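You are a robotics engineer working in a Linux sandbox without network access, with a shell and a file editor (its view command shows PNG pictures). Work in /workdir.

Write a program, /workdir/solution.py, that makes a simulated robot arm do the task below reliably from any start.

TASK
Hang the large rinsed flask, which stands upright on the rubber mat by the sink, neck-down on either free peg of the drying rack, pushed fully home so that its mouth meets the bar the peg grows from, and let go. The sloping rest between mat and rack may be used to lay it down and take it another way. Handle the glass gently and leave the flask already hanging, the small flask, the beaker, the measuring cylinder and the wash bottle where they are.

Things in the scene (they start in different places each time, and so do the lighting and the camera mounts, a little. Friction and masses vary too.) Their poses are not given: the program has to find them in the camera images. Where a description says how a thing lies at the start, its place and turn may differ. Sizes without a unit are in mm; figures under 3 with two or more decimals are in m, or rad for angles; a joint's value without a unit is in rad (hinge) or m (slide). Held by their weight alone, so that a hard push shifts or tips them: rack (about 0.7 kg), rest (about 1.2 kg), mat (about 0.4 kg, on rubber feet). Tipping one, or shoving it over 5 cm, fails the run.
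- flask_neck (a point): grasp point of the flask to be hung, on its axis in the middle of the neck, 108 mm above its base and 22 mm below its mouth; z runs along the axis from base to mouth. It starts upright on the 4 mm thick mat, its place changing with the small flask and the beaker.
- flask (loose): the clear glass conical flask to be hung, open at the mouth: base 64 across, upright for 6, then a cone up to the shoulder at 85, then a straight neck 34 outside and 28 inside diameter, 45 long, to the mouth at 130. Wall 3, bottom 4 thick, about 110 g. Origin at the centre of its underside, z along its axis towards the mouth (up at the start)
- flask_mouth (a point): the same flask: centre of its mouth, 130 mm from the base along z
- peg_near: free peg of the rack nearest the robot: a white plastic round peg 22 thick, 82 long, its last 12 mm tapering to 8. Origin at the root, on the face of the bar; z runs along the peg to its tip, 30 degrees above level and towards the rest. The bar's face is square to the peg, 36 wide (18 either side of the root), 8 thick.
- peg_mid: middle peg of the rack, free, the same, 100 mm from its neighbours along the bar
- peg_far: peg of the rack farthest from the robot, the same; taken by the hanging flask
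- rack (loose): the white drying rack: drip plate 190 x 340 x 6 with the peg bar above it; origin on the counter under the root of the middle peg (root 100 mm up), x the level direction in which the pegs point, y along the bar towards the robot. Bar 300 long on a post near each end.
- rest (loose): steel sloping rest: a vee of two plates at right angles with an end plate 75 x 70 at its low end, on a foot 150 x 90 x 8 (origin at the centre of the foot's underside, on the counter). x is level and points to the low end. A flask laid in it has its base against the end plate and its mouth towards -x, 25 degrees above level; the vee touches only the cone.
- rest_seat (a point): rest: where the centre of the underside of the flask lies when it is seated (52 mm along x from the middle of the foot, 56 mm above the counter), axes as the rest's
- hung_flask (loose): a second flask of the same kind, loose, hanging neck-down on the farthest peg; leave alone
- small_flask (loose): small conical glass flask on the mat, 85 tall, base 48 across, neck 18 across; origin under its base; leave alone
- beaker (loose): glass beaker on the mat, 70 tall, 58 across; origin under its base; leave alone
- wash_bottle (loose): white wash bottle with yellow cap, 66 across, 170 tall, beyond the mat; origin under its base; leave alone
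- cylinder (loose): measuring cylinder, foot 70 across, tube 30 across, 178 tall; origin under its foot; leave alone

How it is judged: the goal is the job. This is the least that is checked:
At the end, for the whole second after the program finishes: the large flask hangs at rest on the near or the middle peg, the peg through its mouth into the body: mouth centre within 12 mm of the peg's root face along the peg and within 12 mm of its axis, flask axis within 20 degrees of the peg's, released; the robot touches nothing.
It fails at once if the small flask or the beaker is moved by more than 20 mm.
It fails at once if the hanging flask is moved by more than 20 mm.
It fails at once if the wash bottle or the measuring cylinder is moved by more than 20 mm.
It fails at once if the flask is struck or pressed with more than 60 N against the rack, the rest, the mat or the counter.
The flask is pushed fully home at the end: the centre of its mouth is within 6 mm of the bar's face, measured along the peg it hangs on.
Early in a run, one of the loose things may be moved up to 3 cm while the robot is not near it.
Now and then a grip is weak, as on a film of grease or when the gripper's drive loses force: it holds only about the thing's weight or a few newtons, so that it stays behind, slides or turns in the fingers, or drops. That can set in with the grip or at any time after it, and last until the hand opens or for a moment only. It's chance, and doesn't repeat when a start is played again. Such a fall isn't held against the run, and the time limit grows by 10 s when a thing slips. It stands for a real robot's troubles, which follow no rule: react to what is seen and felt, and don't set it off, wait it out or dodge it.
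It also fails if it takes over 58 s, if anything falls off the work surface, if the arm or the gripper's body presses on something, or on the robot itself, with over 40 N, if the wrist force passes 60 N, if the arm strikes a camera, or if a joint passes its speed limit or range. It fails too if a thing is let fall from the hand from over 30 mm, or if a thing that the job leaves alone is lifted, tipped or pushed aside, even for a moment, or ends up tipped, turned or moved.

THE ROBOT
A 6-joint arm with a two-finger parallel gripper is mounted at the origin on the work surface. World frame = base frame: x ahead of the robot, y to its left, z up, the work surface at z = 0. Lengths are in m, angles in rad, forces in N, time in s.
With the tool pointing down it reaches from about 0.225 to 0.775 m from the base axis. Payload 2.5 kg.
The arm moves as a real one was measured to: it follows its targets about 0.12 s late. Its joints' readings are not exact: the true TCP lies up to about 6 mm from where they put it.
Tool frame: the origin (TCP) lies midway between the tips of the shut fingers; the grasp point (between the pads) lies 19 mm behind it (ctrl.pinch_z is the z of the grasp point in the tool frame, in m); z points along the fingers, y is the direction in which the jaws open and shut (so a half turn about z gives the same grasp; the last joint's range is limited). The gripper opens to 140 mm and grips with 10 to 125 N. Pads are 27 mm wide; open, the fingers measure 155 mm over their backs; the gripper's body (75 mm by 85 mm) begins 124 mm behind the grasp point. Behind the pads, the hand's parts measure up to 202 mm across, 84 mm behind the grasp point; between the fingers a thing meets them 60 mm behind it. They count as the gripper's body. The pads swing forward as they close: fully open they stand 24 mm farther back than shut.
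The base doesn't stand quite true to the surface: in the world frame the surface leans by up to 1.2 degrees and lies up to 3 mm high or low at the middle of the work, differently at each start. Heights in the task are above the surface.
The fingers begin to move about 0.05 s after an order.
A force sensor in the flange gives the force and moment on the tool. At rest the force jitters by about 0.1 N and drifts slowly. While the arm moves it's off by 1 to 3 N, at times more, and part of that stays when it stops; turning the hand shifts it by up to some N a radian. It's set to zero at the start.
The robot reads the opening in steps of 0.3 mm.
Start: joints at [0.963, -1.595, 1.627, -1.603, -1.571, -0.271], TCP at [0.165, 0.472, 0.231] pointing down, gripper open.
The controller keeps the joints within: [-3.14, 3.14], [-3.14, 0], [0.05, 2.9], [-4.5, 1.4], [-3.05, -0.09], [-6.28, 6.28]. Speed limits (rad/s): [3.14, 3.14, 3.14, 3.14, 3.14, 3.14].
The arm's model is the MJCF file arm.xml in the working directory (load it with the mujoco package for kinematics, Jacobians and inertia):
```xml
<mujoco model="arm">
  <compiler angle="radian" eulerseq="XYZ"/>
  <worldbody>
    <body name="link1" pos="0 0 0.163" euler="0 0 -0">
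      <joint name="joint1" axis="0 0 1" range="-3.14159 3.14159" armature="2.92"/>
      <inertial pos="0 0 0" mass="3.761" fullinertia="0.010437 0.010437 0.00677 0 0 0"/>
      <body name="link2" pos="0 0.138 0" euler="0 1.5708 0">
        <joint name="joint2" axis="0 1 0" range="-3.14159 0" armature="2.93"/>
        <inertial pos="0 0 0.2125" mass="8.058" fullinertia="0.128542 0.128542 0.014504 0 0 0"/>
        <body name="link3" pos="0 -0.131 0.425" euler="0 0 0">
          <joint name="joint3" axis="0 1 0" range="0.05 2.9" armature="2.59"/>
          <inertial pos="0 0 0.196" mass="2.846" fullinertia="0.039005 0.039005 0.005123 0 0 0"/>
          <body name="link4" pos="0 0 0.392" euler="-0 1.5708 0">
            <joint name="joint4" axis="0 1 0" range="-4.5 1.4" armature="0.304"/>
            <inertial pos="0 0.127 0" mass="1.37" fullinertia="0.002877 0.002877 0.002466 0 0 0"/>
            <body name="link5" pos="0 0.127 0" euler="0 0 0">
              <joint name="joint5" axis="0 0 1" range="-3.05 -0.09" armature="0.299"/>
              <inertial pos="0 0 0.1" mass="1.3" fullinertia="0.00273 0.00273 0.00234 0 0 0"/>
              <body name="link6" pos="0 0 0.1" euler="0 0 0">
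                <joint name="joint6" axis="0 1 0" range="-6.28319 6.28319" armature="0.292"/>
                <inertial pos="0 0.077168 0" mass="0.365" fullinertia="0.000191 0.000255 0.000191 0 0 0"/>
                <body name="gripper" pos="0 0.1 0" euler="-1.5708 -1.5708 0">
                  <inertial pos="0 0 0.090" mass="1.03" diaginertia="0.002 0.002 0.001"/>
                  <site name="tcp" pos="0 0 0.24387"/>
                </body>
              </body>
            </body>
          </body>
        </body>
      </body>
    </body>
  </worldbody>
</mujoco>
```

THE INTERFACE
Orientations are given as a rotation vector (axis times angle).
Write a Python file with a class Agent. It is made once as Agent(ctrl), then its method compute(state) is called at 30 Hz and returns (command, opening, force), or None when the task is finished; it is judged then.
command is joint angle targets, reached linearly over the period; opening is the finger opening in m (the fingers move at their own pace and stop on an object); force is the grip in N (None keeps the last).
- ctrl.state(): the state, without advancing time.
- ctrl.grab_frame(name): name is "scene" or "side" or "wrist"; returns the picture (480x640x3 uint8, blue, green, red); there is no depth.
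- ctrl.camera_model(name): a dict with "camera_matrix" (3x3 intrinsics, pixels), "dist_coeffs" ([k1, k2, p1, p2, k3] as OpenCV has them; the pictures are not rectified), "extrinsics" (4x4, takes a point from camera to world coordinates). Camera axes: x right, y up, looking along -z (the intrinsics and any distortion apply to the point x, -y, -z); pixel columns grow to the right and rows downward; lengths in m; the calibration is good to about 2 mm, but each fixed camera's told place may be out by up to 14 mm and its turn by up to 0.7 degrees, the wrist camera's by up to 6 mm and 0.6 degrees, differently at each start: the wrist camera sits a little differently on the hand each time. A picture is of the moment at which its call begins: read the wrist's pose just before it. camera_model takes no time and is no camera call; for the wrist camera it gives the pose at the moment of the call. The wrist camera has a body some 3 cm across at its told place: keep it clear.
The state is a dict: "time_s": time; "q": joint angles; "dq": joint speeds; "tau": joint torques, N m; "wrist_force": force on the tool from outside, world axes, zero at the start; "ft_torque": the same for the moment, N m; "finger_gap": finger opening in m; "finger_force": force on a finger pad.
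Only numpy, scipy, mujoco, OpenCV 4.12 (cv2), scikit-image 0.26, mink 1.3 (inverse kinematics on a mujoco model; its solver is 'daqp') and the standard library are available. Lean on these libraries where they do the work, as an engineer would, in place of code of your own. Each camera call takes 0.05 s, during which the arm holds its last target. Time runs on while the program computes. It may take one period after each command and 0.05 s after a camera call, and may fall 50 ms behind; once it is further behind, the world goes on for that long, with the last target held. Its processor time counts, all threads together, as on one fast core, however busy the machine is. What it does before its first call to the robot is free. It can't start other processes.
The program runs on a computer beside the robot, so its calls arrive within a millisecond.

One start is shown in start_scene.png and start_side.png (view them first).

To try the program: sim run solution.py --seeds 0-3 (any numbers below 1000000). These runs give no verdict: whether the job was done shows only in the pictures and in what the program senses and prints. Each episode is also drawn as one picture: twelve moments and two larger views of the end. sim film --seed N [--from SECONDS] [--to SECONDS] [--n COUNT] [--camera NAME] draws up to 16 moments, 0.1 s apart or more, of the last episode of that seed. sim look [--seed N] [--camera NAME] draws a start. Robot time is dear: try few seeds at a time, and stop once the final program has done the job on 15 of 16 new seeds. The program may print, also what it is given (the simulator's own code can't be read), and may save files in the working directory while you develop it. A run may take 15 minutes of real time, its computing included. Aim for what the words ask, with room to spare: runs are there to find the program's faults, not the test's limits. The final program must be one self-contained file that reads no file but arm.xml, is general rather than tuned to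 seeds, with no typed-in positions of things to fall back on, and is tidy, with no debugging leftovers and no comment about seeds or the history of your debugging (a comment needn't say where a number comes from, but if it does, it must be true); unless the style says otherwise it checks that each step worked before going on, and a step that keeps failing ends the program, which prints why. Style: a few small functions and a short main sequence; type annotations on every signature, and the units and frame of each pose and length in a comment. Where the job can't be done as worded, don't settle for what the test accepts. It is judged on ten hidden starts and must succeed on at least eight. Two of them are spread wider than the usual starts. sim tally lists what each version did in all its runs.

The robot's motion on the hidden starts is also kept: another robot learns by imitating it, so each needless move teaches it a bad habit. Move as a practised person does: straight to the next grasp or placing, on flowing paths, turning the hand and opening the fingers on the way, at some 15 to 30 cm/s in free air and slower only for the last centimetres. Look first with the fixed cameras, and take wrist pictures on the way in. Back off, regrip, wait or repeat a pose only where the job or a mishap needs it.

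View /workdir/start_scene.png

View /workdir/start_side.png

```bash
cd /workdir; ls -la; sim --help; sim run --help; sim look --help; sim film --help; nproc; free -g; python -V; pip list 2>/dev/null
```

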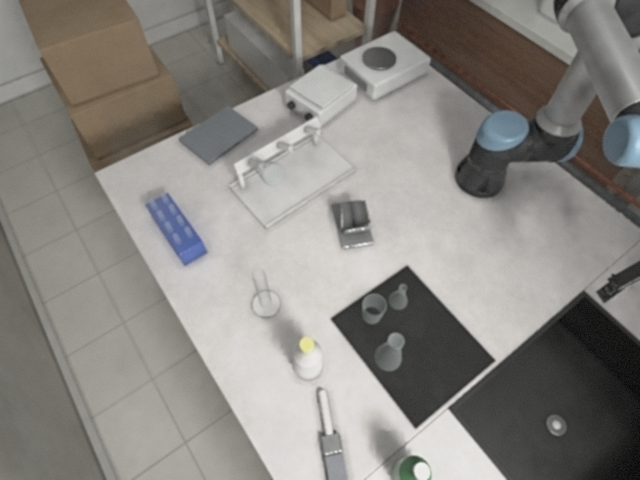

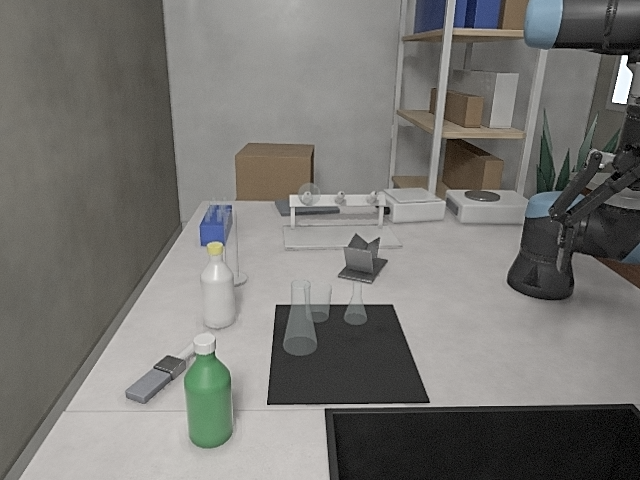

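```text
total 800
drwxr-xr-x  3 agent agent   4096 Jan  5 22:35 .
drwxr-xr-x 23 root  root    4096 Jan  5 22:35 ..
-rw-r--r--  1 agent agent   1910 Jan  1  1970 arm.xml
drwxr-xr-x  2 agent agent   4096 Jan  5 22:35 pics
-rw-r--r--  1 agent agent 377548 Jan  1  1970 start_scene.png
-rw-r--r--  1 agent agent 420331 Jan  1  1970 start_side.png
usage: sim [-h] {run,look,film,tally} ...

positional arguments:
  {run,look,film,tally}

options:
  -h, --help            show this help message and exit
usage: sim run [-h] [--seeds SEEDS] [--film] program

positional arguments:
  program

options:
  -h, --help     show this help message and exit
  --seeds SEEDS
  --film
usage: sim look [-h] [--seed SEED] [--camera CAMERA]

options:
  -h, --help       show this help message and exit
  --seed SEED
  --camera CAMERA
usage: sim film [-h] [--seed SEED] [--from START] [--to STOP] [--n N]
                [--camera CAMERA]

options:
  -h, --help       show this help message and exit
  --seed SEED
  --from START
  --to STOP
  --n N
  --camera CAMERA
4
               total        used        free      shared  buff/cache   available
Mem:               7           0           6           0           0           7
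Swap:              0           0           0
Python 3.13.15
```

```bash
cd /workdir; mkdir -p dev data; cat > dev/grab.py <<'E'
import numpy as np, pickle, time, os
class Agent:
    def __init__(s,c):
        s.c=c
    def compute(s,st):
        c=s.c
        d={'st':st,'pz':c.pinch_z}
        for n in ['scene','side','wrist']:
            d[n]=(c.camera_model(n),c.grab_frame(n))
        print(st, c.pinch_z,[ (n,d[n][0]) for n in ['scene','side','wrist']], [a for a in dir(c) if a[0]!='_'])
        f='data/g_%d.pkl'%time.time_ns(); print(f)
        pickle.dump(d,open(f,'wb'))
        return None
E
time sim run dev/grab.py --seeds 0; sim look --seed 1; sim look --seed 1 --camera wrist; ls pics data; sim tally
```

```text
seed 0: ran (1.45 s)
  peaks (forces smoothed over 0.04 s; joint_speed as a share of its limit): {'wrist_N': 0.02, 'joint_speed': 0.0}
  printed:
    {'time_s': 0.0, 'q': array([ 0.9627  , -1.5945  ,  1.6272  , -1.6035  , -1.5708  , -0.271308]), 'dq': array([ 0.00175657, -0.00089702, -0.00242909, -0.00209785, -0.00278636,
           -0.00026995]), 'tau': array([-1.05056105e-02, -2.31359163e+01, -2.36750716e+01, -2.62311771e+00,
           -1.53453111e-02,  2.35149714e-03]), 'wrist_force': array([0., 0., 0.]), 'ft_torque': array([-4.53478238e-05, -6.38058368e-04,  3.85968142e-04]), 'finger_force': 0.0, 'finger_gap': 0.13992} -0.0188 [('scene', {'camera_matrix': array([[439.56462006,   0.        , 321.08608643],
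           [  0.        , 439.56462006, 234.94396752],
           [  0.        ,   0.        ,   1.        ]]), 'dist_coeffs': array([-0.0179791,  0.       ,  0.       ,  0.       ,  0.       ]), 'extrinsics': array([[-0.78419558, -0.53409865,  0.31587328,  0.88942642],
           [ 0.62017352, -0.69147007,  0.370478  ,  0.37927269],
           [ 0.02054512,  0.48642345,  0.87348161,  1.07399067],
           [ 0.        ,  0.        ,  0.        ,  1.        ]])}), ('side', {'camera_matrix': array([[475.92784566,   0.        , 317.24710116],
           [  0.        , 475.92784566, 233.18901957],
           [  0.        ,   0.        ,   1.        ]]), 'dist_coeffs': array([-0.01743264,  0.        ,  0.        ,  0.        ,  0.        ]), 'extrinsics': array([[-0.99913423,  0.012236  ,  0.03976277,  0.61150656],
           [ 0.03276197, -0.35765091,  0.93328049,  1.02659207],
           [ 0.02564081,  0.93377519,  0.35694039,  0.51488651],
           [ 0.        ,  0.        ,  0.        ,  1.        ]])}), ('wrist', {'camera_matrix': array([[338.49215619,   0.        , 322.99106639],
           [  0.        , 338.49215619, 234.66713533],
           [  0.        ,   0.        ,   1.        ]]), 'dist_coeffs': array([-0.05926247,  0.        ,  0.        ,  0.        ,  0.        ]), 'extrinsics': array([[ 9.43366160e-01,  3.21259452e-01,  8.27807472e-02,
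             1.78841665e-01],
           [-3.31753317e-01,  9.13408048e-01,  2.35850536e-01,
             5.56469305e-01],
           [ 1.56613184e-04, -2.49956202e-01,  9.68257132e-01,
             4.55904950e-01],
           [ 0.00000000e+00,  0.00000000e+00,  0.00000000e+00,
             1.00000000e+00]])})] ['Unreachable', 'camera_model', 'grab_frame', 'pinch_z', 'state']
    data/g_1799188567127946321.pkl
1 run
picture: /workdir/pics/look_1.png
picture: /workdir/pics/look_2.png
data:
g_1799188567127946321.pkl

pics:
look_1.png
look_2.png
version 1, dev/grab.py: 1 runs, on seeds 0; peak wrist force 0 N, highest fall 0 mm, largest shift of a thing to be left alone 0 mm
The program as it stands hasn't run.

real	0m4.063s
user	0m0.027s
sys	0m0.015s
```

```bash
cd /workdir; mv data/g_* data/s0.pkl; for s in 1 2 3 4 5 6 7 8 9 10 11; do sim run dev/grab.py --seeds $s >/dev/null; mv data/g_* data/s$s.pkl; done
cat > dev/m.py <<'E'
import pickle,cv2,numpy as np
np.set_printoptions(precision=3,suppress=True,linewidth=150)
D=[pickle.load(open(f'data/s{i}.pkl','rb')) for i in range(12)]
for n in ['scene','side','wrist']:
    cv2.imwrite(f'pics/m_{n}.png',np.vstack([np.hstack([D[r*3+c][n][1] for c in range(3)]) for r in range(4 if n!='wrist' else 2)]))
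    for d in D: m=d[n][0]; print(n,m['camera_matrix'][0,0],m['dist_coeffs'][0],m['extrinsics'][:3,3],m['extrinsics'][:3,2])
E
python dev/m.py
```

View /workdir/pics/m_scene.png

View /workdir/pics/m_side.png

View /workdir/pics/m_wrist.png

```text
scene 439.5646200595783 -0.01797909556771167 [0.889 0.379 1.074] [0.316 0.37  0.873]
scene 439.5646200595783 -0.01797909556771167 [0.912 0.373 1.014] [0.335 0.369 0.867]
scene 439.5646200595783 -0.01797909556771167 [0.902 0.389 1.051] [0.31  0.385 0.869]
scene 439.5646200595783 -0.01797909556771167 [0.887 0.384 1.053] [0.295 0.388 0.873]
scene 439.5646200595783 -0.01797909556771167 [0.917 0.417 1.05 ] [0.349 0.393 0.851]
scene 439.5646200595783 -0.01797909556771167 [0.9   0.366 1.055] [0.304 0.383 0.872]
scene 439.5646200595783 -0.01797909556771167 [0.908 0.388 1.057] [0.318 0.375 0.871]
scene 439.5646200595783 -0.01797909556771167 [0.872 0.364 1.034] [0.304 0.38  0.873]
scene 439.5646200595783 -0.01797909556771167 [0.934 0.397 1.018] [0.353 0.416 0.838]
scene 439.5646200595783 -0.01797909556771167 [0.906 0.41  1.027] [0.32  0.403 0.858]
scene 439.5646200595783 -0.01797909556771167 [0.906 0.395 1.049] [0.302 0.379 0.875]
scene 439.5646200595783 -0.01797909556771167 [0.874 0.417 1.043] [0.31  0.411 0.857]
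side 475.92784566209684 -0.017432644329254125 [0.612 1.027 0.515] [0.04  0.933 0.357]
side 475.92784566209684 -0.017432644329254125 [0.62  1.046 0.513] [0.051 0.935 0.35 ]
side 475.92784566209684 -0.017432644329254125 [0.608 1.047 0.554] [0.02  0.924 0.382]
side 475.92784566209684 -0.017432644329254125 [0.581 1.061 0.509] [0.031 0.946 0.321]
side 475.92784566209684 -0.017432644329254125 [0.633 1.018 0.529] [0.076 0.93  0.358]
side 475.92784566209684 -0.017432644329254125 [0.59  1.032 0.543] [0.03  0.933 0.358]
side 475.92784566209684 -0.017432644329254125 [0.616 1.039 0.525] [0.062 0.941 0.334]
side 475.92784566209684 -0.017432644329254125 [0.586 1.024 0.545] [0.031 0.921 0.388]
side 475.92784566209684 -0.017432644329254125 [0.627 1.03  0.542] [0.061 0.935 0.35 ]
side 475.92784566209684 -0.017432644329254125 [0.63  1.055 0.511] [0.042 0.933 0.357]
side 475.92784566209684 -0.017432644329254125 [0.635 1.054 0.553] [0.055 0.928 0.37 ]
side 475.92784566209684 -0.017432644329254125 [0.617 1.033 0.542] [0.056 0.925 0.375]
wrist 338.4921561931047 -0.05926247094680233 [0.179 0.556 0.456] [0.083 0.236 0.968]
wrist 338.4921561931047 -0.05926247094680233 [0.179 0.556 0.456] [0.083 0.236 0.968]
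wrist 338.4921561931047 -0.05926247094680233 [0.179 0.556 0.456] [0.083 0.236 0.968]
wrist 338.4921561931047 -0.05926247094680233 [0.179 0.556 0.456] [0.083 0.236 0.968]
wrist 338.4921561931047 -0.05926247094680233 [0.179 0.556 0.456] [0.083 0.236 0.968]
wrist 338.4921561931047 -0.05926247094680233 [0.179 0.556 0.456] [0.083 0.236 0.968]
wrist 338.4921561931047 -0.05926247094680233 [0.179 0.556 0.456] [0.083 0.236 0.968]
wrist 338.4921561931047 -0.05926247094680233 [0.179 0.556 0.456] [0.083 0.236 0.968]
wrist 338.4921561931047 -0.05926247094680233 [0.179 0.556 0.456] [0.083 0.236 0.968]
wrist 338.4921561931047 -0.05926247094680233 [0.179 0.556 0.456] [0.083 0.236 0.968]
wrist 338.4921561931047 -0.05926247094680233 [0.179 0.556 0.456] [0.083 0.236 0.968]
wrist 338.4921561931047 -0.05926247094680233 [0.179 0.556 0.456] [0.083 0.236 0.968]
```

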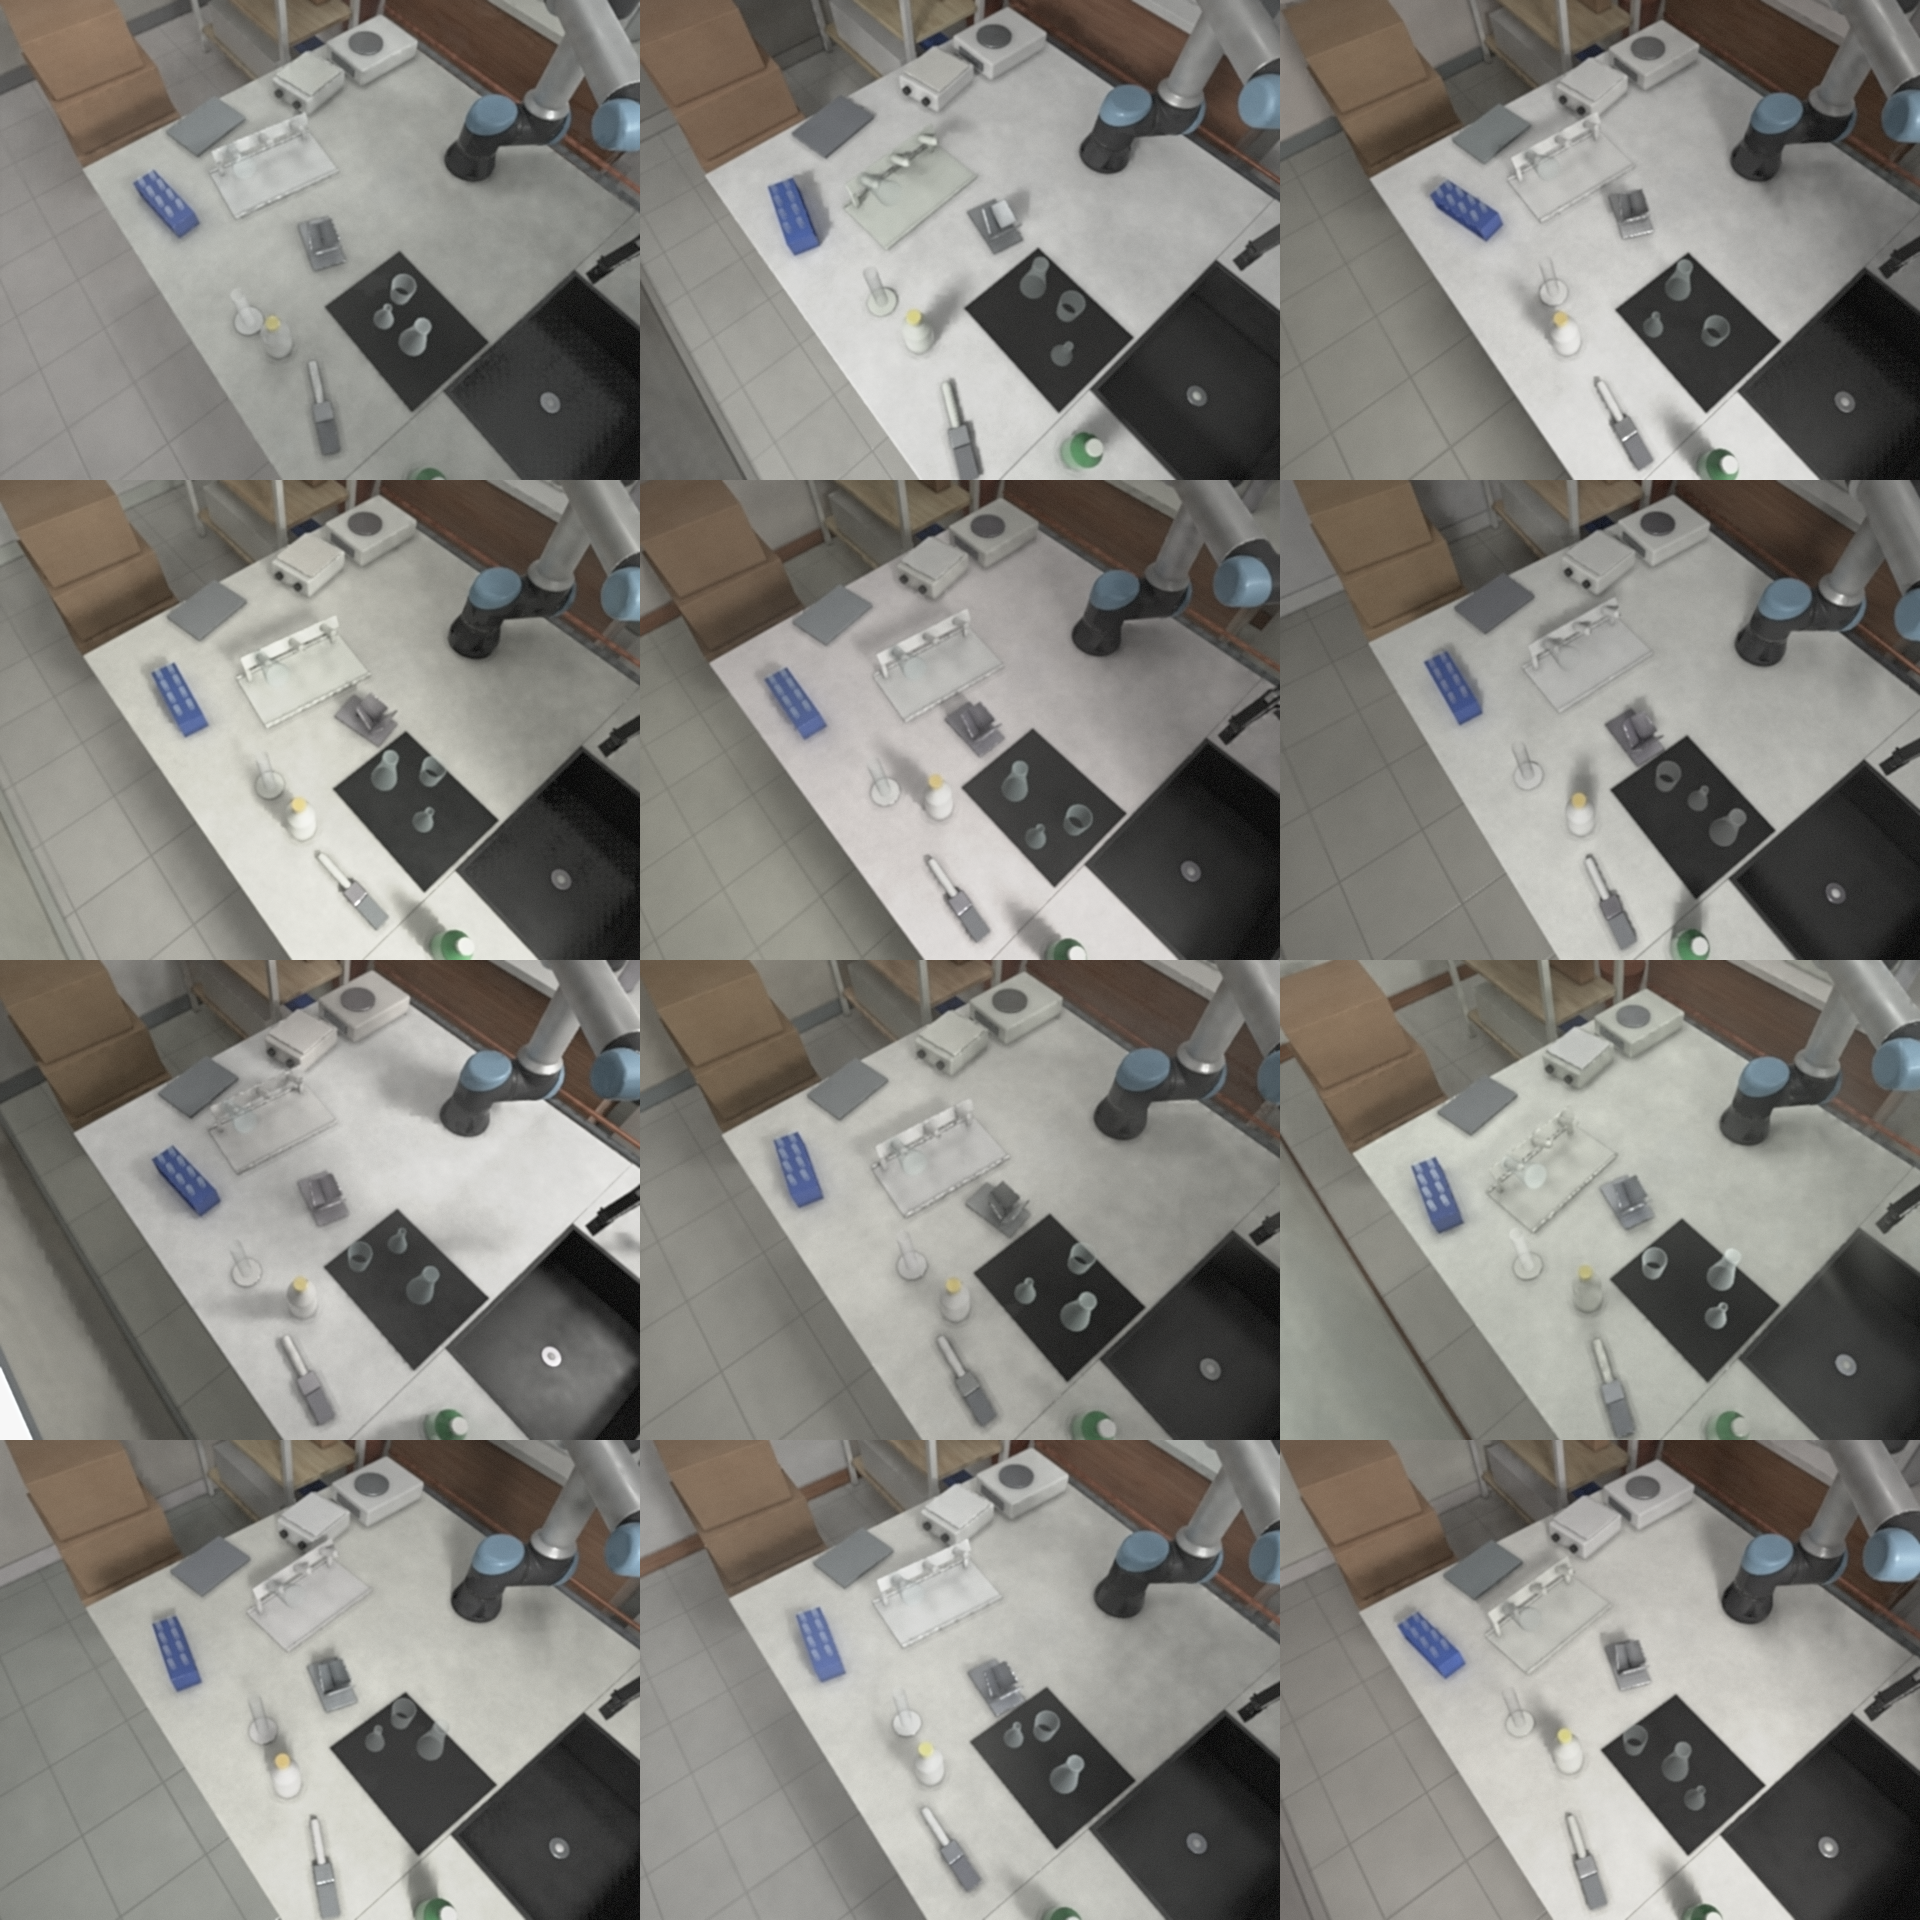

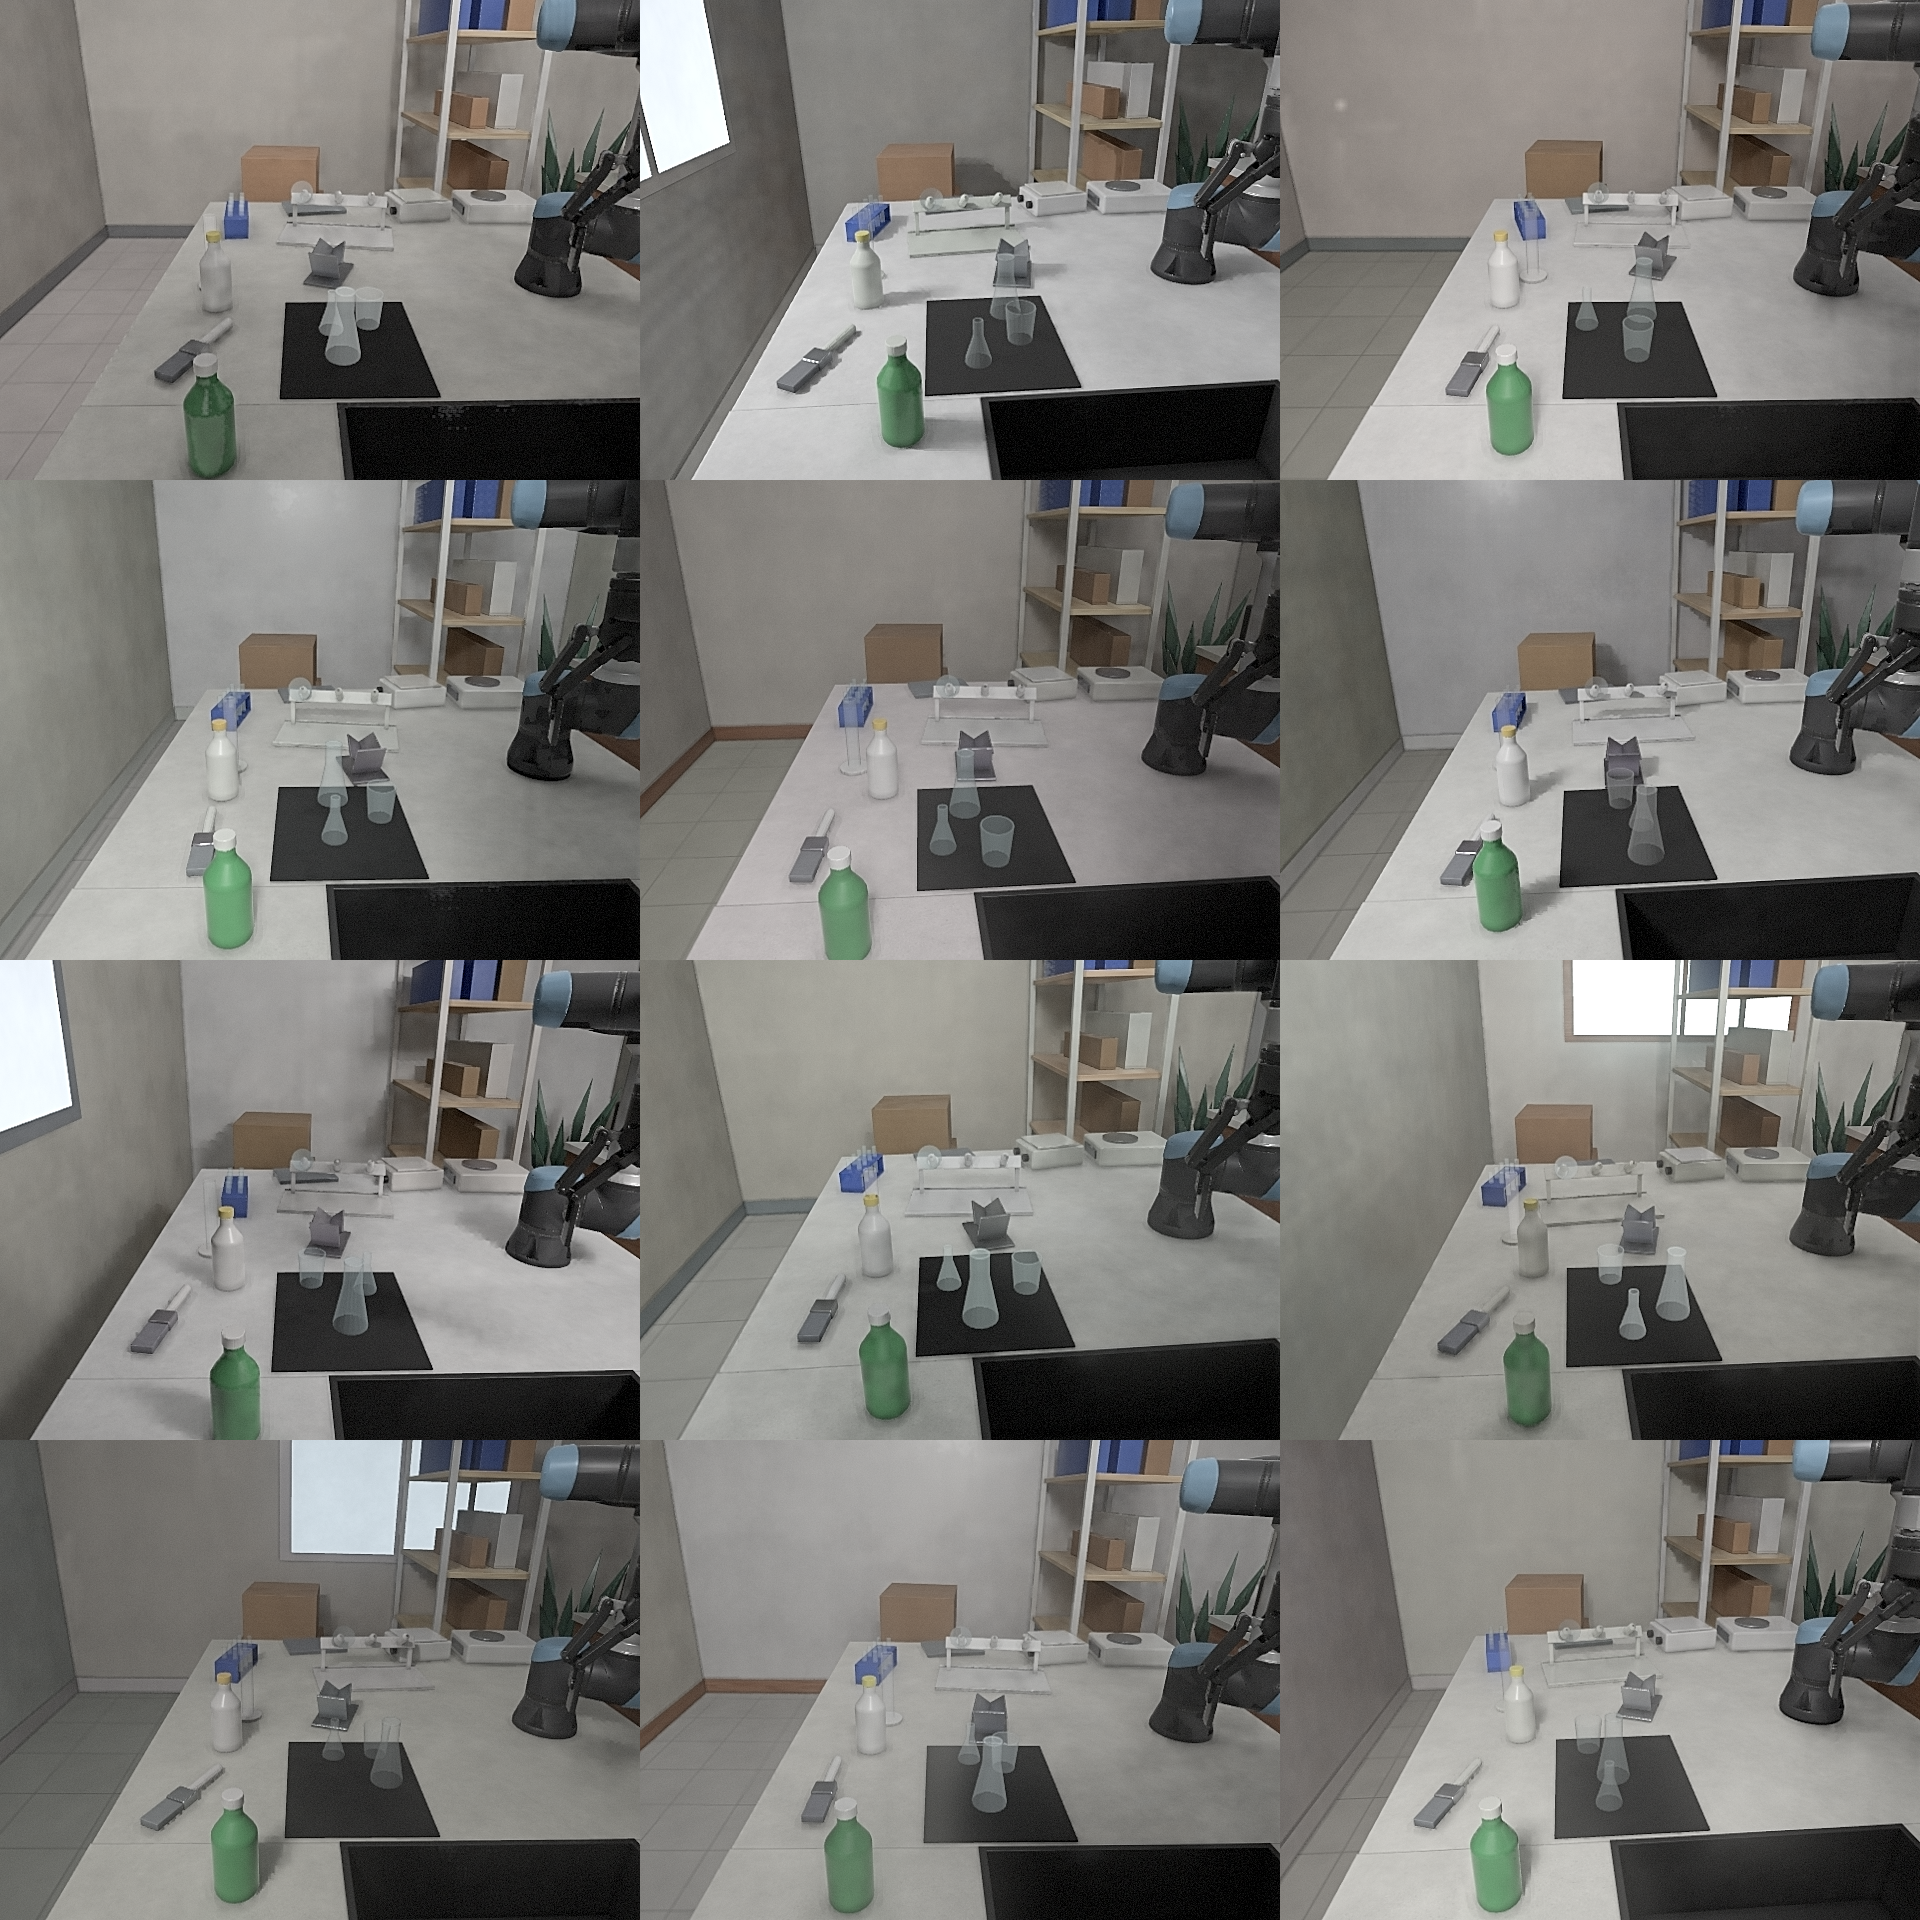

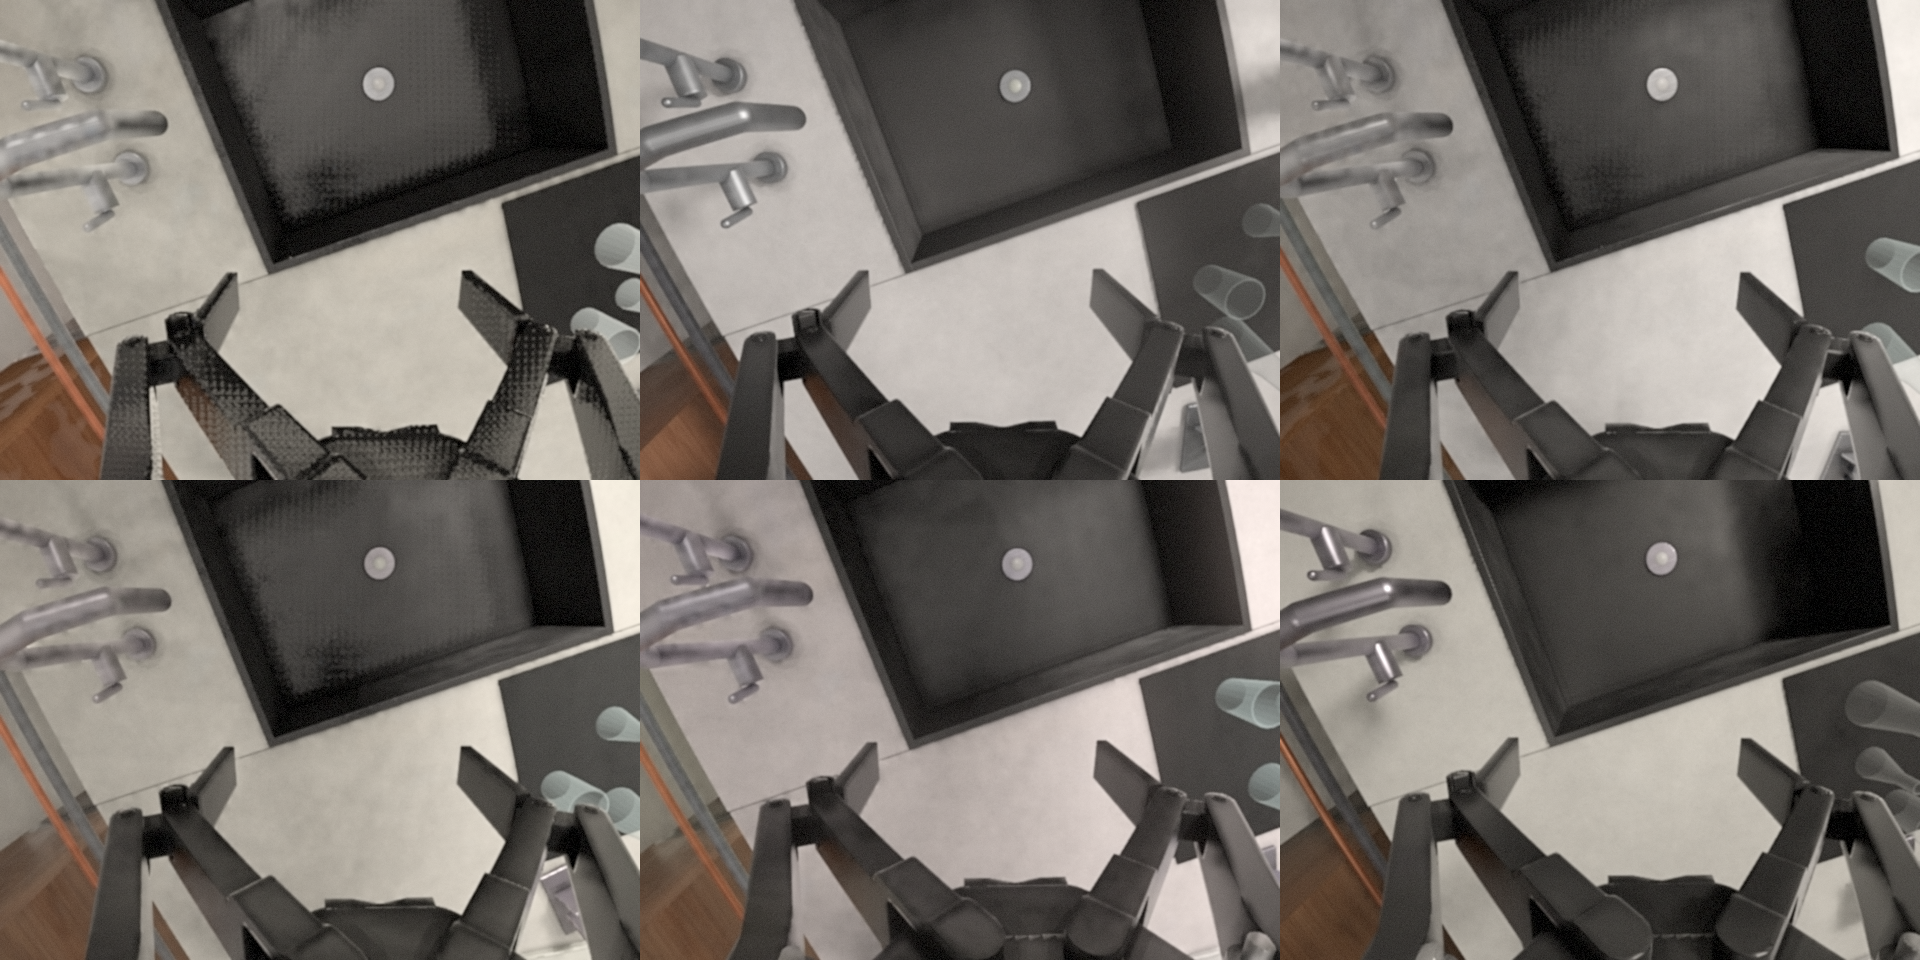

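```bash
cd /workdir; cat > dev/m2.py <<'E'
import pickle,cv2,numpy as np,mujoco
np.set_printoptions(precision=4,suppress=True,linewidth=150)
def proj(m,P):
    T=m['extrinsics']; c=(P-T[:3,3])@T[:3,:3]*[1,-1,-1]; u=c[...,:2]/c[...,2:]
    u=u*(1+m['dist_coeffs'][0]*(u**2).sum(-1,keepdims=True)); K=m['camera_matrix']; return u*K[0,0]+K[:2,2]
out=[]
for i in (1,3):
    d=pickle.load(open(f'data/s{i}.pkl','rb'))
    X,Y=np.meshgrid(np.arange(-.1,1.0,.00125),np.arange(.7,-.8,-.00125))
    uv=proj(d['scene'][0],np.stack([X,Y,0*X],-1)).astype('f4')
    im=cv2.remap(d['scene'][1],uv,None,cv2.INTER_CUBIC)
    for x in range(0,10):
        for y in range(-7,7):
            p=(int((x+1)*80),int((7-y)*80)); cv2.circle(im,p,2,(0,0,255),-1)
            if x%2==0 and y%2==0: cv2.putText(im,f'{x},{y}',p,0,.4,(0,0,255))
    out.append(im)
cv2.imwrite('pics/a.png',np.hstack(out))
m=mujoco.MjModel.from_xml_path('arm.xml');da=mujoco.MjData(m);da.qpos[:]=d['st']['q'];mujoco.mj_forward(m,da)
T=np.eye(4);T[:3,:3]=da.site_xmat[0].reshape(3,3);T[:3,3]=da.site_xpos[0];print(T);print(np.linalg.inv(T)@d['wrist'][0]['extrinsics'])
E
python dev/m2.py
```

View /workdir/pics/a.png

```text
[[ 0.3305  0.9438  0.      0.1652]
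 [ 0.9438 -0.3305 -0.      0.4719]
 [-0.      0.     -1.      0.2312]
 [ 0.      0.      0.      1.    ]]
[[-0.0014  0.9683  0.25    0.0843]
 [ 1.      0.0014  0.0002 -0.0151]
 [-0.0002  0.25   -0.9683 -0.2247]
 [ 0.      0.      0.      1.    ]]
```

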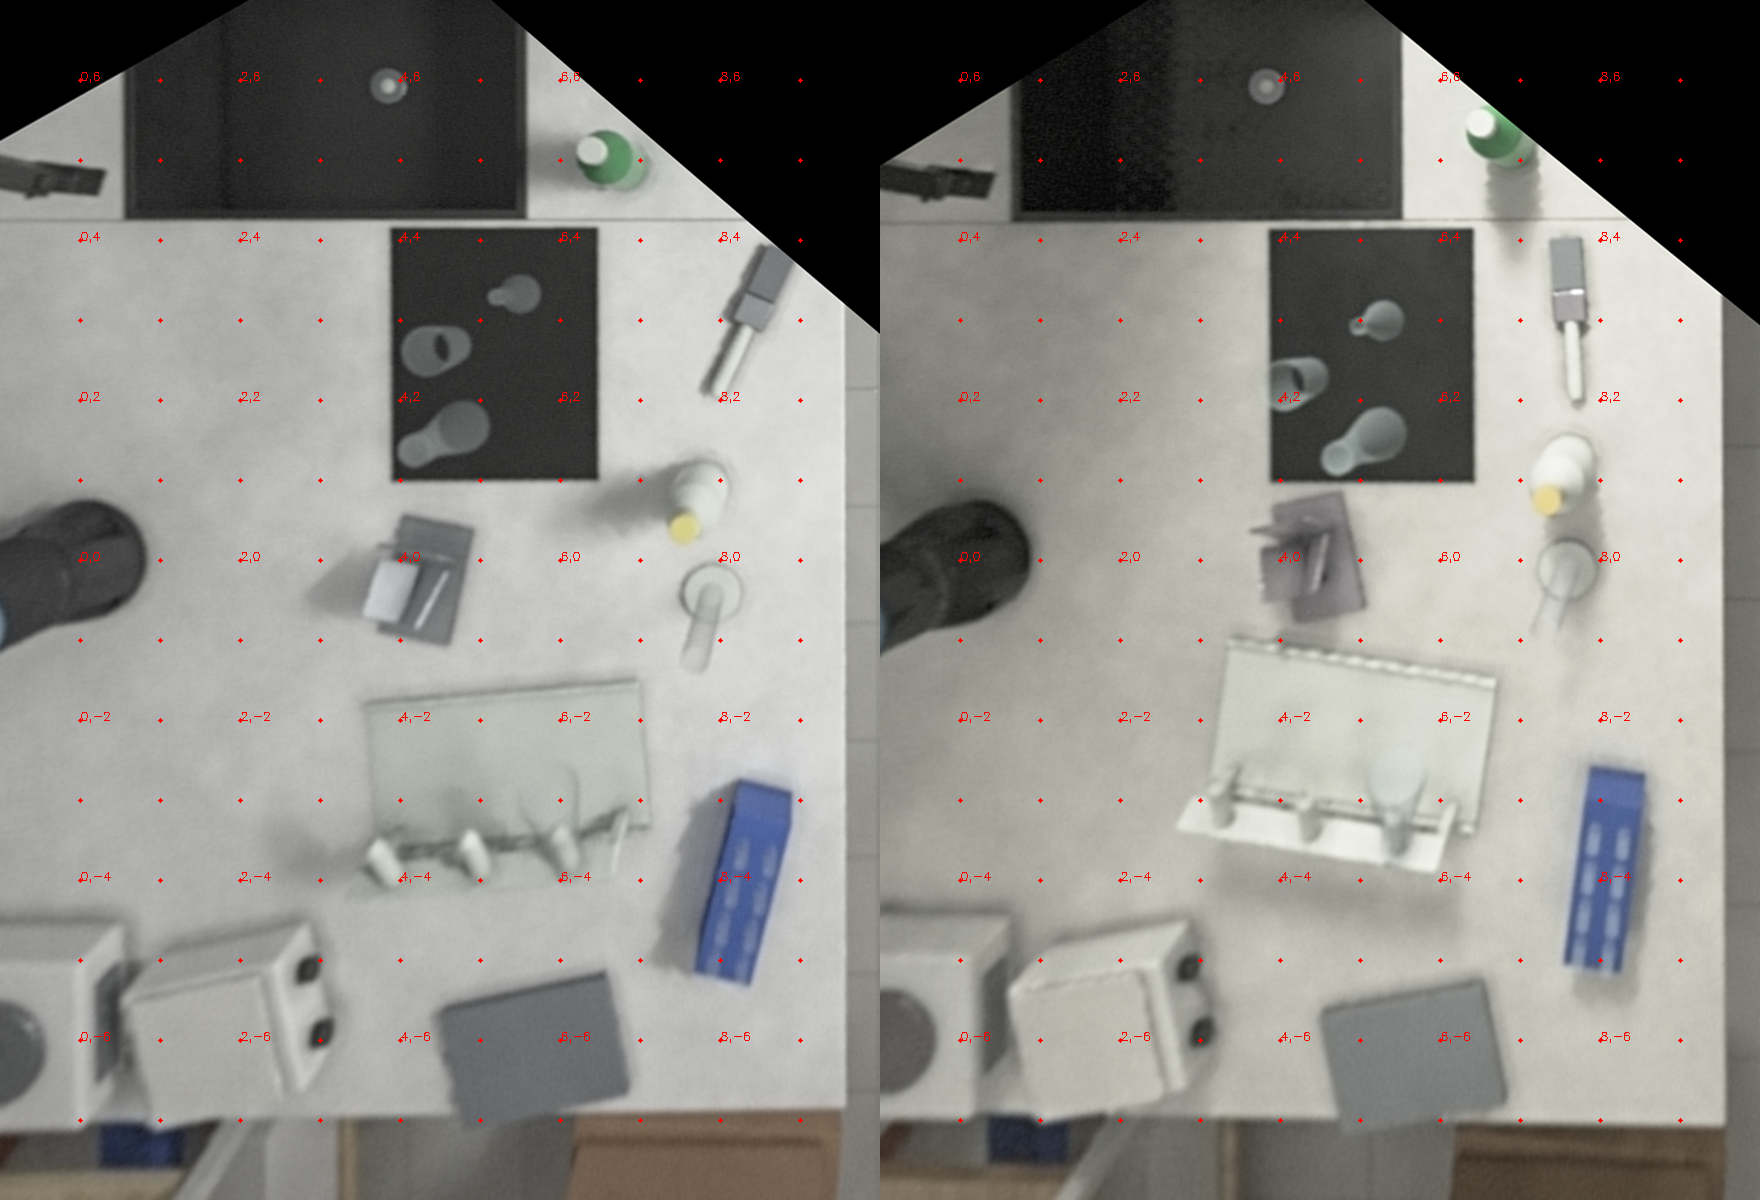

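```bash
cd /workdir; cat > dev/kin.py <<'E'
import numpy as np,mujoco,mink,time
from scipy.spatial.transform import Rotation as Ro, Slerp
np.set_printoptions(precision=3,suppress=True,linewidth=150)
M=mujoco.MjModel.from_xml_path('arm.xml');C=mink.Configuration(M)
task=mink.FrameTask('tcp','site',1.0,0.3,lm_damping=0.1)
def fk(q):
    C.update(q); return C.get_transform_frame_to_world('tcp','site').as_matrix()
def ik(T,q):
    C.update(q); task.set_target(mink.SE3.from_matrix(T))
    for i in range(60):
        if np.linalg.norm(task.compute_error(C))<1e-5: break
        C.integrate_inplace(mink.solve_ik(C,[task],1.0,'daqp',damping=1e-8),1.0)
    return C.q.copy()
def hand(p,head,pitch):
    h,f=np.radians([head,pitch]); z=np.array([np.cos(h)*np.cos(f),np.sin(h)*np.cos(f),-np.sin(f)]); x=np.array([np.cos(h)*np.sin(f),np.sin(h)*np.sin(f),np.cos(f)])
    T=np.eye(4);T[:3,:3]=np.c_[x,np.cross(z,x),z];T[:3,3]=np.array(p)+.019*z;return T
def line(A,B,n):
    s=np.linspace(0,1,n);R=Slerp([0,1],Ro.from_matrix([A[:3,:3],B[:3,:3]]))(s).as_matrix();o=np.tile(np.eye(4),(n,1,1));o[:,:3,:3]=R;o[:,:3,3]=A[:3,3]+s[:,None]*(B-A)[:3,3];return o
if __name__=='__main__':
  q0=np.array([0.963, -1.595, 1.627, -1.603, -1.571, -0.271])
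  for p,h in [((.48,.17,.109),-90),((.48,.17,.109),-70),((.58,.33,.109),-75),((.43,.33,.109),-70)]:
    print(p,h);q=q0;A=fk(q)
    for B in [hand(p,h,15),hand((.43,-.22,.17),-90,135),hand((.43,-.3,.112),-90,135)]:
        t=time.time()
        for i,T in enumerate(line(A,B,41)):
            q=ik(T,q)
            if i%10==0 and i: print(q,T[:3,3],C.data.xpos[5],C.data.xpos[6],np.abs(fk(q)-T).max().round(4))
        A=B;print((time.time()-t)/41)
E
python dev/kin.py
```

```text
(0.48, 0.17, 0.109) -90
[ 1.037 -1.65   1.853 -1.809 -2.005  0.372] [0.244 0.392 0.2  ] [0.063 0.37  0.508] [0.114 0.456 0.511] 0.0
[ 1.025 -1.482  1.912 -1.758 -2.376  1.103] [0.323 0.312 0.168] [0.09  0.406 0.423] [0.14  0.489 0.399] 0.0
[ 0.855 -1.178  1.744 -1.399 -2.548  1.973] [0.401 0.232 0.136] [0.223 0.46  0.346] [0.271 0.516 0.278] 0.0
[ 0.591 -0.836  1.357 -0.969 -2.501  2.774] [0.48  0.152 0.104] [0.444 0.46  0.283] [0.48  0.484 0.193] 0.0
0.00046910890718785726
[ 0.336 -1.331  1.82  -1.741 -2.302  2.03 ] [0.467 0.062 0.117] [0.378 0.274 0.392] [0.467 0.305 0.36 ] 0.0
[-0.162 -1.644  1.978 -1.948 -1.829  1.403] [ 0.455 -0.027  0.13 ] [0.356 0.078 0.458] [0.455 0.062 0.462] 0.0
[-0.714 -1.593  1.838 -1.642 -1.374  0.84 ] [ 0.443 -0.117  0.143] [ 0.368 -0.142  0.493] [ 0.443 -0.206  0.476] 0.0
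[-1.025 -1.207  1.453 -1.11  -1.195  0.406] [ 0.43  -0.207  0.157] [ 0.391 -0.385  0.465] [ 0.43 -0.45  0.4 ] 0.0
0.00034331693881895485
[-1.042 -1.163  1.428 -1.124 -1.206  0.392] [ 0.43  -0.227  0.142] [ 0.392 -0.404  0.451] [ 0.43  -0.47   0.385] 0.0
[-1.057 -1.118  1.4   -1.136 -1.216  0.379] [ 0.43  -0.247  0.128] [ 0.393 -0.424  0.436] [ 0.43  -0.49   0.371] 0.0
[-1.072 -1.073  1.368 -1.145 -1.226  0.367] [ 0.43  -0.267  0.113] [ 0.394 -0.444  0.422] [ 0.43  -0.51   0.356] 0.0
[-1.087 -1.026  1.332 -1.153 -1.235  0.356] [ 0.43  -0.287  0.099] [ 0.395 -0.463  0.408] [ 0.43  -0.53   0.342] 0.0
0.00020339430832281346
(0.48, 0.17, 0.109) -70
[ 1.001 -1.719  1.928 -1.915 -1.956  0.252] [0.245 0.392 0.2  ] [0.06  0.342 0.502] [0.114 0.426 0.515] 0.0
[ 1.008 -1.615  2.093 -2.084 -2.355  0.825] [0.326 0.312 0.168] [0.062 0.35  0.407] [0.116 0.434 0.411] 0.0
[ 0.888 -1.348  2.057 -1.968 -2.646  1.547] [0.406 0.233 0.136] [0.143 0.388 0.322] [0.203 0.462 0.292] 0.0
[ 0.668 -1.027  1.743 -1.423 -2.732  2.477] [0.486 0.153 0.104] [0.322 0.425 0.269] [0.373 0.465 0.193] 0.0
0.00036000042426876907
[ 0.367 -1.461  2.071 -2.163 -2.362  1.7  ] [0.472 0.063 0.117] [0.295 0.257 0.361] [0.389 0.293 0.359] 0.0
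[-0.197 -1.744  2.109 -2.125 -1.778  1.193] [ 0.458 -0.027  0.13 ] [0.313 0.074 0.442] [0.41  0.055 0.461] 0.0
[-0.741 -1.626  1.879 -1.679 -1.337  0.729] [ 0.444 -0.117  0.143] [ 0.353 -0.142  0.489] [ 0.426 -0.208  0.474] 0.0
[-1.025 -1.207  1.453 -1.11  -1.195  0.406] [ 0.43  -0.207  0.157] [ 0.391 -0.385  0.465] [ 0.43 -0.45  0.4 ] 0.0
0.0003753987754263529
[-1.042 -1.163  1.428 -1.124 -1.206  0.392] [ 0.43  -0.227  0.142] [ 0.392 -0.404  0.451] [ 0.43  -0.47   0.385] 0.0
[-1.057 -1.118  1.4   -1.136 -1.216  0.379] [ 0.43  -0.247  0.128] [ 0.393 -0.424  0.436] [ 0.43  -0.49   0.371] 0.0
[-1.072 -1.073  1.368 -1.145 -1.226  0.367] [ 0.43  -0.267  0.113] [ 0.394 -0.444  0.422] [ 0.43  -0.51   0.356] 0.0
[-1.087 -1.026  1.332 -1.153 -1.235  0.356] [ 0.43  -0.287  0.099] [ 0.395 -0.463  0.408] [ 0.43  -0.53   0.342] 0.0
0.0002523980489591273
(0.58, 0.33, 0.109) -75
[ 1.011 -1.59   1.807 -1.9   -1.97   0.283] [0.27  0.432 0.2  ] [0.085 0.389 0.503] [0.138 0.473 0.515] 0.0
[ 1.015 -1.37   1.813 -1.98  -2.366  0.897] [0.375 0.392 0.168] [0.118 0.444 0.412] [0.171 0.528 0.408] 0.0
[ 0.912 -1.024  1.533 -1.6   -2.617  1.725] [0.48  0.352 0.136] [0.239 0.527 0.335] [0.293 0.597 0.289] 0.0
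[ 0.736 -0.536  0.796 -0.79  -2.604  2.675] [0.585 0.312 0.104] [0.461 0.599 0.279] [0.499 0.633 0.193] 0.0
0.00041428426416908825
[ 0.502 -1.151  1.594 -1.779 -2.331  1.984] [0.546 0.183 0.117] [0.398 0.371 0.383] [0.483 0.418 0.36 ] 0.0
[ 0.008 -1.558  1.916 -2.036 -1.821  1.444] [0.507 0.053 0.13 ] [0.371 0.137 0.451] [0.471 0.138 0.462] 0.0
[-0.632 -1.599  1.857 -1.701 -1.333  0.861] [ 0.469 -0.077  0.143] [ 0.375 -0.109  0.488] [ 0.455 -0.167  0.475] 0.0
[-1.025 -1.207  1.453 -1.11  -1.195  0.406] [ 0.43  -0.207  0.157] [ 0.391 -0.385  0.465] [ 0.43 -0.45  0.4 ] 0.0
0.0004783781563363424
[-1.042 -1.163  1.428 -1.124 -1.206  0.392] [ 0.43  -0.227  0.142] [ 0.392 -0.404  0.451] [ 0.43  -0.47   0.385] 0.0
[-1.057 -1.118  1.4   -1.136 -1.216  0.379] [ 0.43  -0.247  0.128] [ 0.393 -0.424  0.436] [ 0.43  -0.49   0.371] 0.0
[-1.072 -1.073  1.368 -1.145 -1.226  0.367] [ 0.43  -0.267  0.113] [ 0.394 -0.444  0.422] [ 0.43  -0.51   0.356] 0.0
[-1.087 -1.026  1.332 -1.153 -1.235  0.356] [ 0.43  -0.287  0.099] [ 0.395 -0.463  0.408] [ 0.43  -0.53   0.342] 0.0
0.00022063604215296302
(0.43, 0.33, 0.109) -70
[ 1.072 -1.631  1.842 -1.888 -1.964  0.328] [0.233 0.432 0.2  ] [0.054 0.378 0.505] [0.101 0.466 0.515] 0.0
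[ 1.137 -1.454  1.888 -1.912 -2.352  1.007] [0.301 0.392 0.168] [0.049 0.424 0.42 ] [0.091 0.514 0.411] 0.0
[ 1.071 -1.153  1.701 -1.529 -2.565  1.869] [0.368 0.353 0.136] [0.126 0.509 0.347] [0.165 0.582 0.292] 0.0
[ 0.902 -0.792  1.279 -0.958 -2.535  2.745] [0.436 0.313 0.104] [0.295 0.589 0.282] [0.323 0.625 0.193] 0.0
0.00044867469043266485
[ 0.616 -1.363  1.88  -1.828 -2.327  2.046] [0.435 0.183 0.117] [0.272 0.357 0.385] [0.351 0.413 0.359] 0.0
[ 0.002 -1.766  2.114 -2.063 -1.811  1.394] [0.433 0.053 0.13 ] [0.286 0.135 0.446] [0.385 0.135 0.461] 0.0
[-0.691 -1.695  1.945 -1.687 -1.33   0.78 ] [ 0.432 -0.077  0.143] [ 0.337 -0.105  0.488] [ 0.414 -0.168  0.474] 0.0
[-1.025 -1.207  1.453 -1.11  -1.195  0.406] [ 0.43  -0.207  0.157] [ 0.391 -0.385  0.465] [ 0.43 -0.45  0.4 ] 0.0
0.0004433945911686595
[-1.042 -1.163  1.428 -1.124 -1.206  0.392] [ 0.43  -0.227  0.142] [ 0.392 -0.404  0.451] [ 0.43  -0.47   0.385] 0.0
[-1.057 -1.118  1.4   -1.136 -1.216  0.379] [ 0.43  -0.247  0.128] [ 0.393 -0.424  0.436] [ 0.43  -0.49   0.371] 0.0
[-1.072 -1.073  1.368 -1.145 -1.226  0.367] [ 0.43  -0.267  0.113] [ 0.394 -0.444  0.422] [ 0.43  -0.51   0.356] 0.0
[-1.087 -1.026  1.332 -1.153 -1.235  0.356] [ 0.43  -0.287  0.099] [ 0.395 -0.463  0.408] [ 0.43  -0.53   0.342] 0.0
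0.00022993436673792396
```

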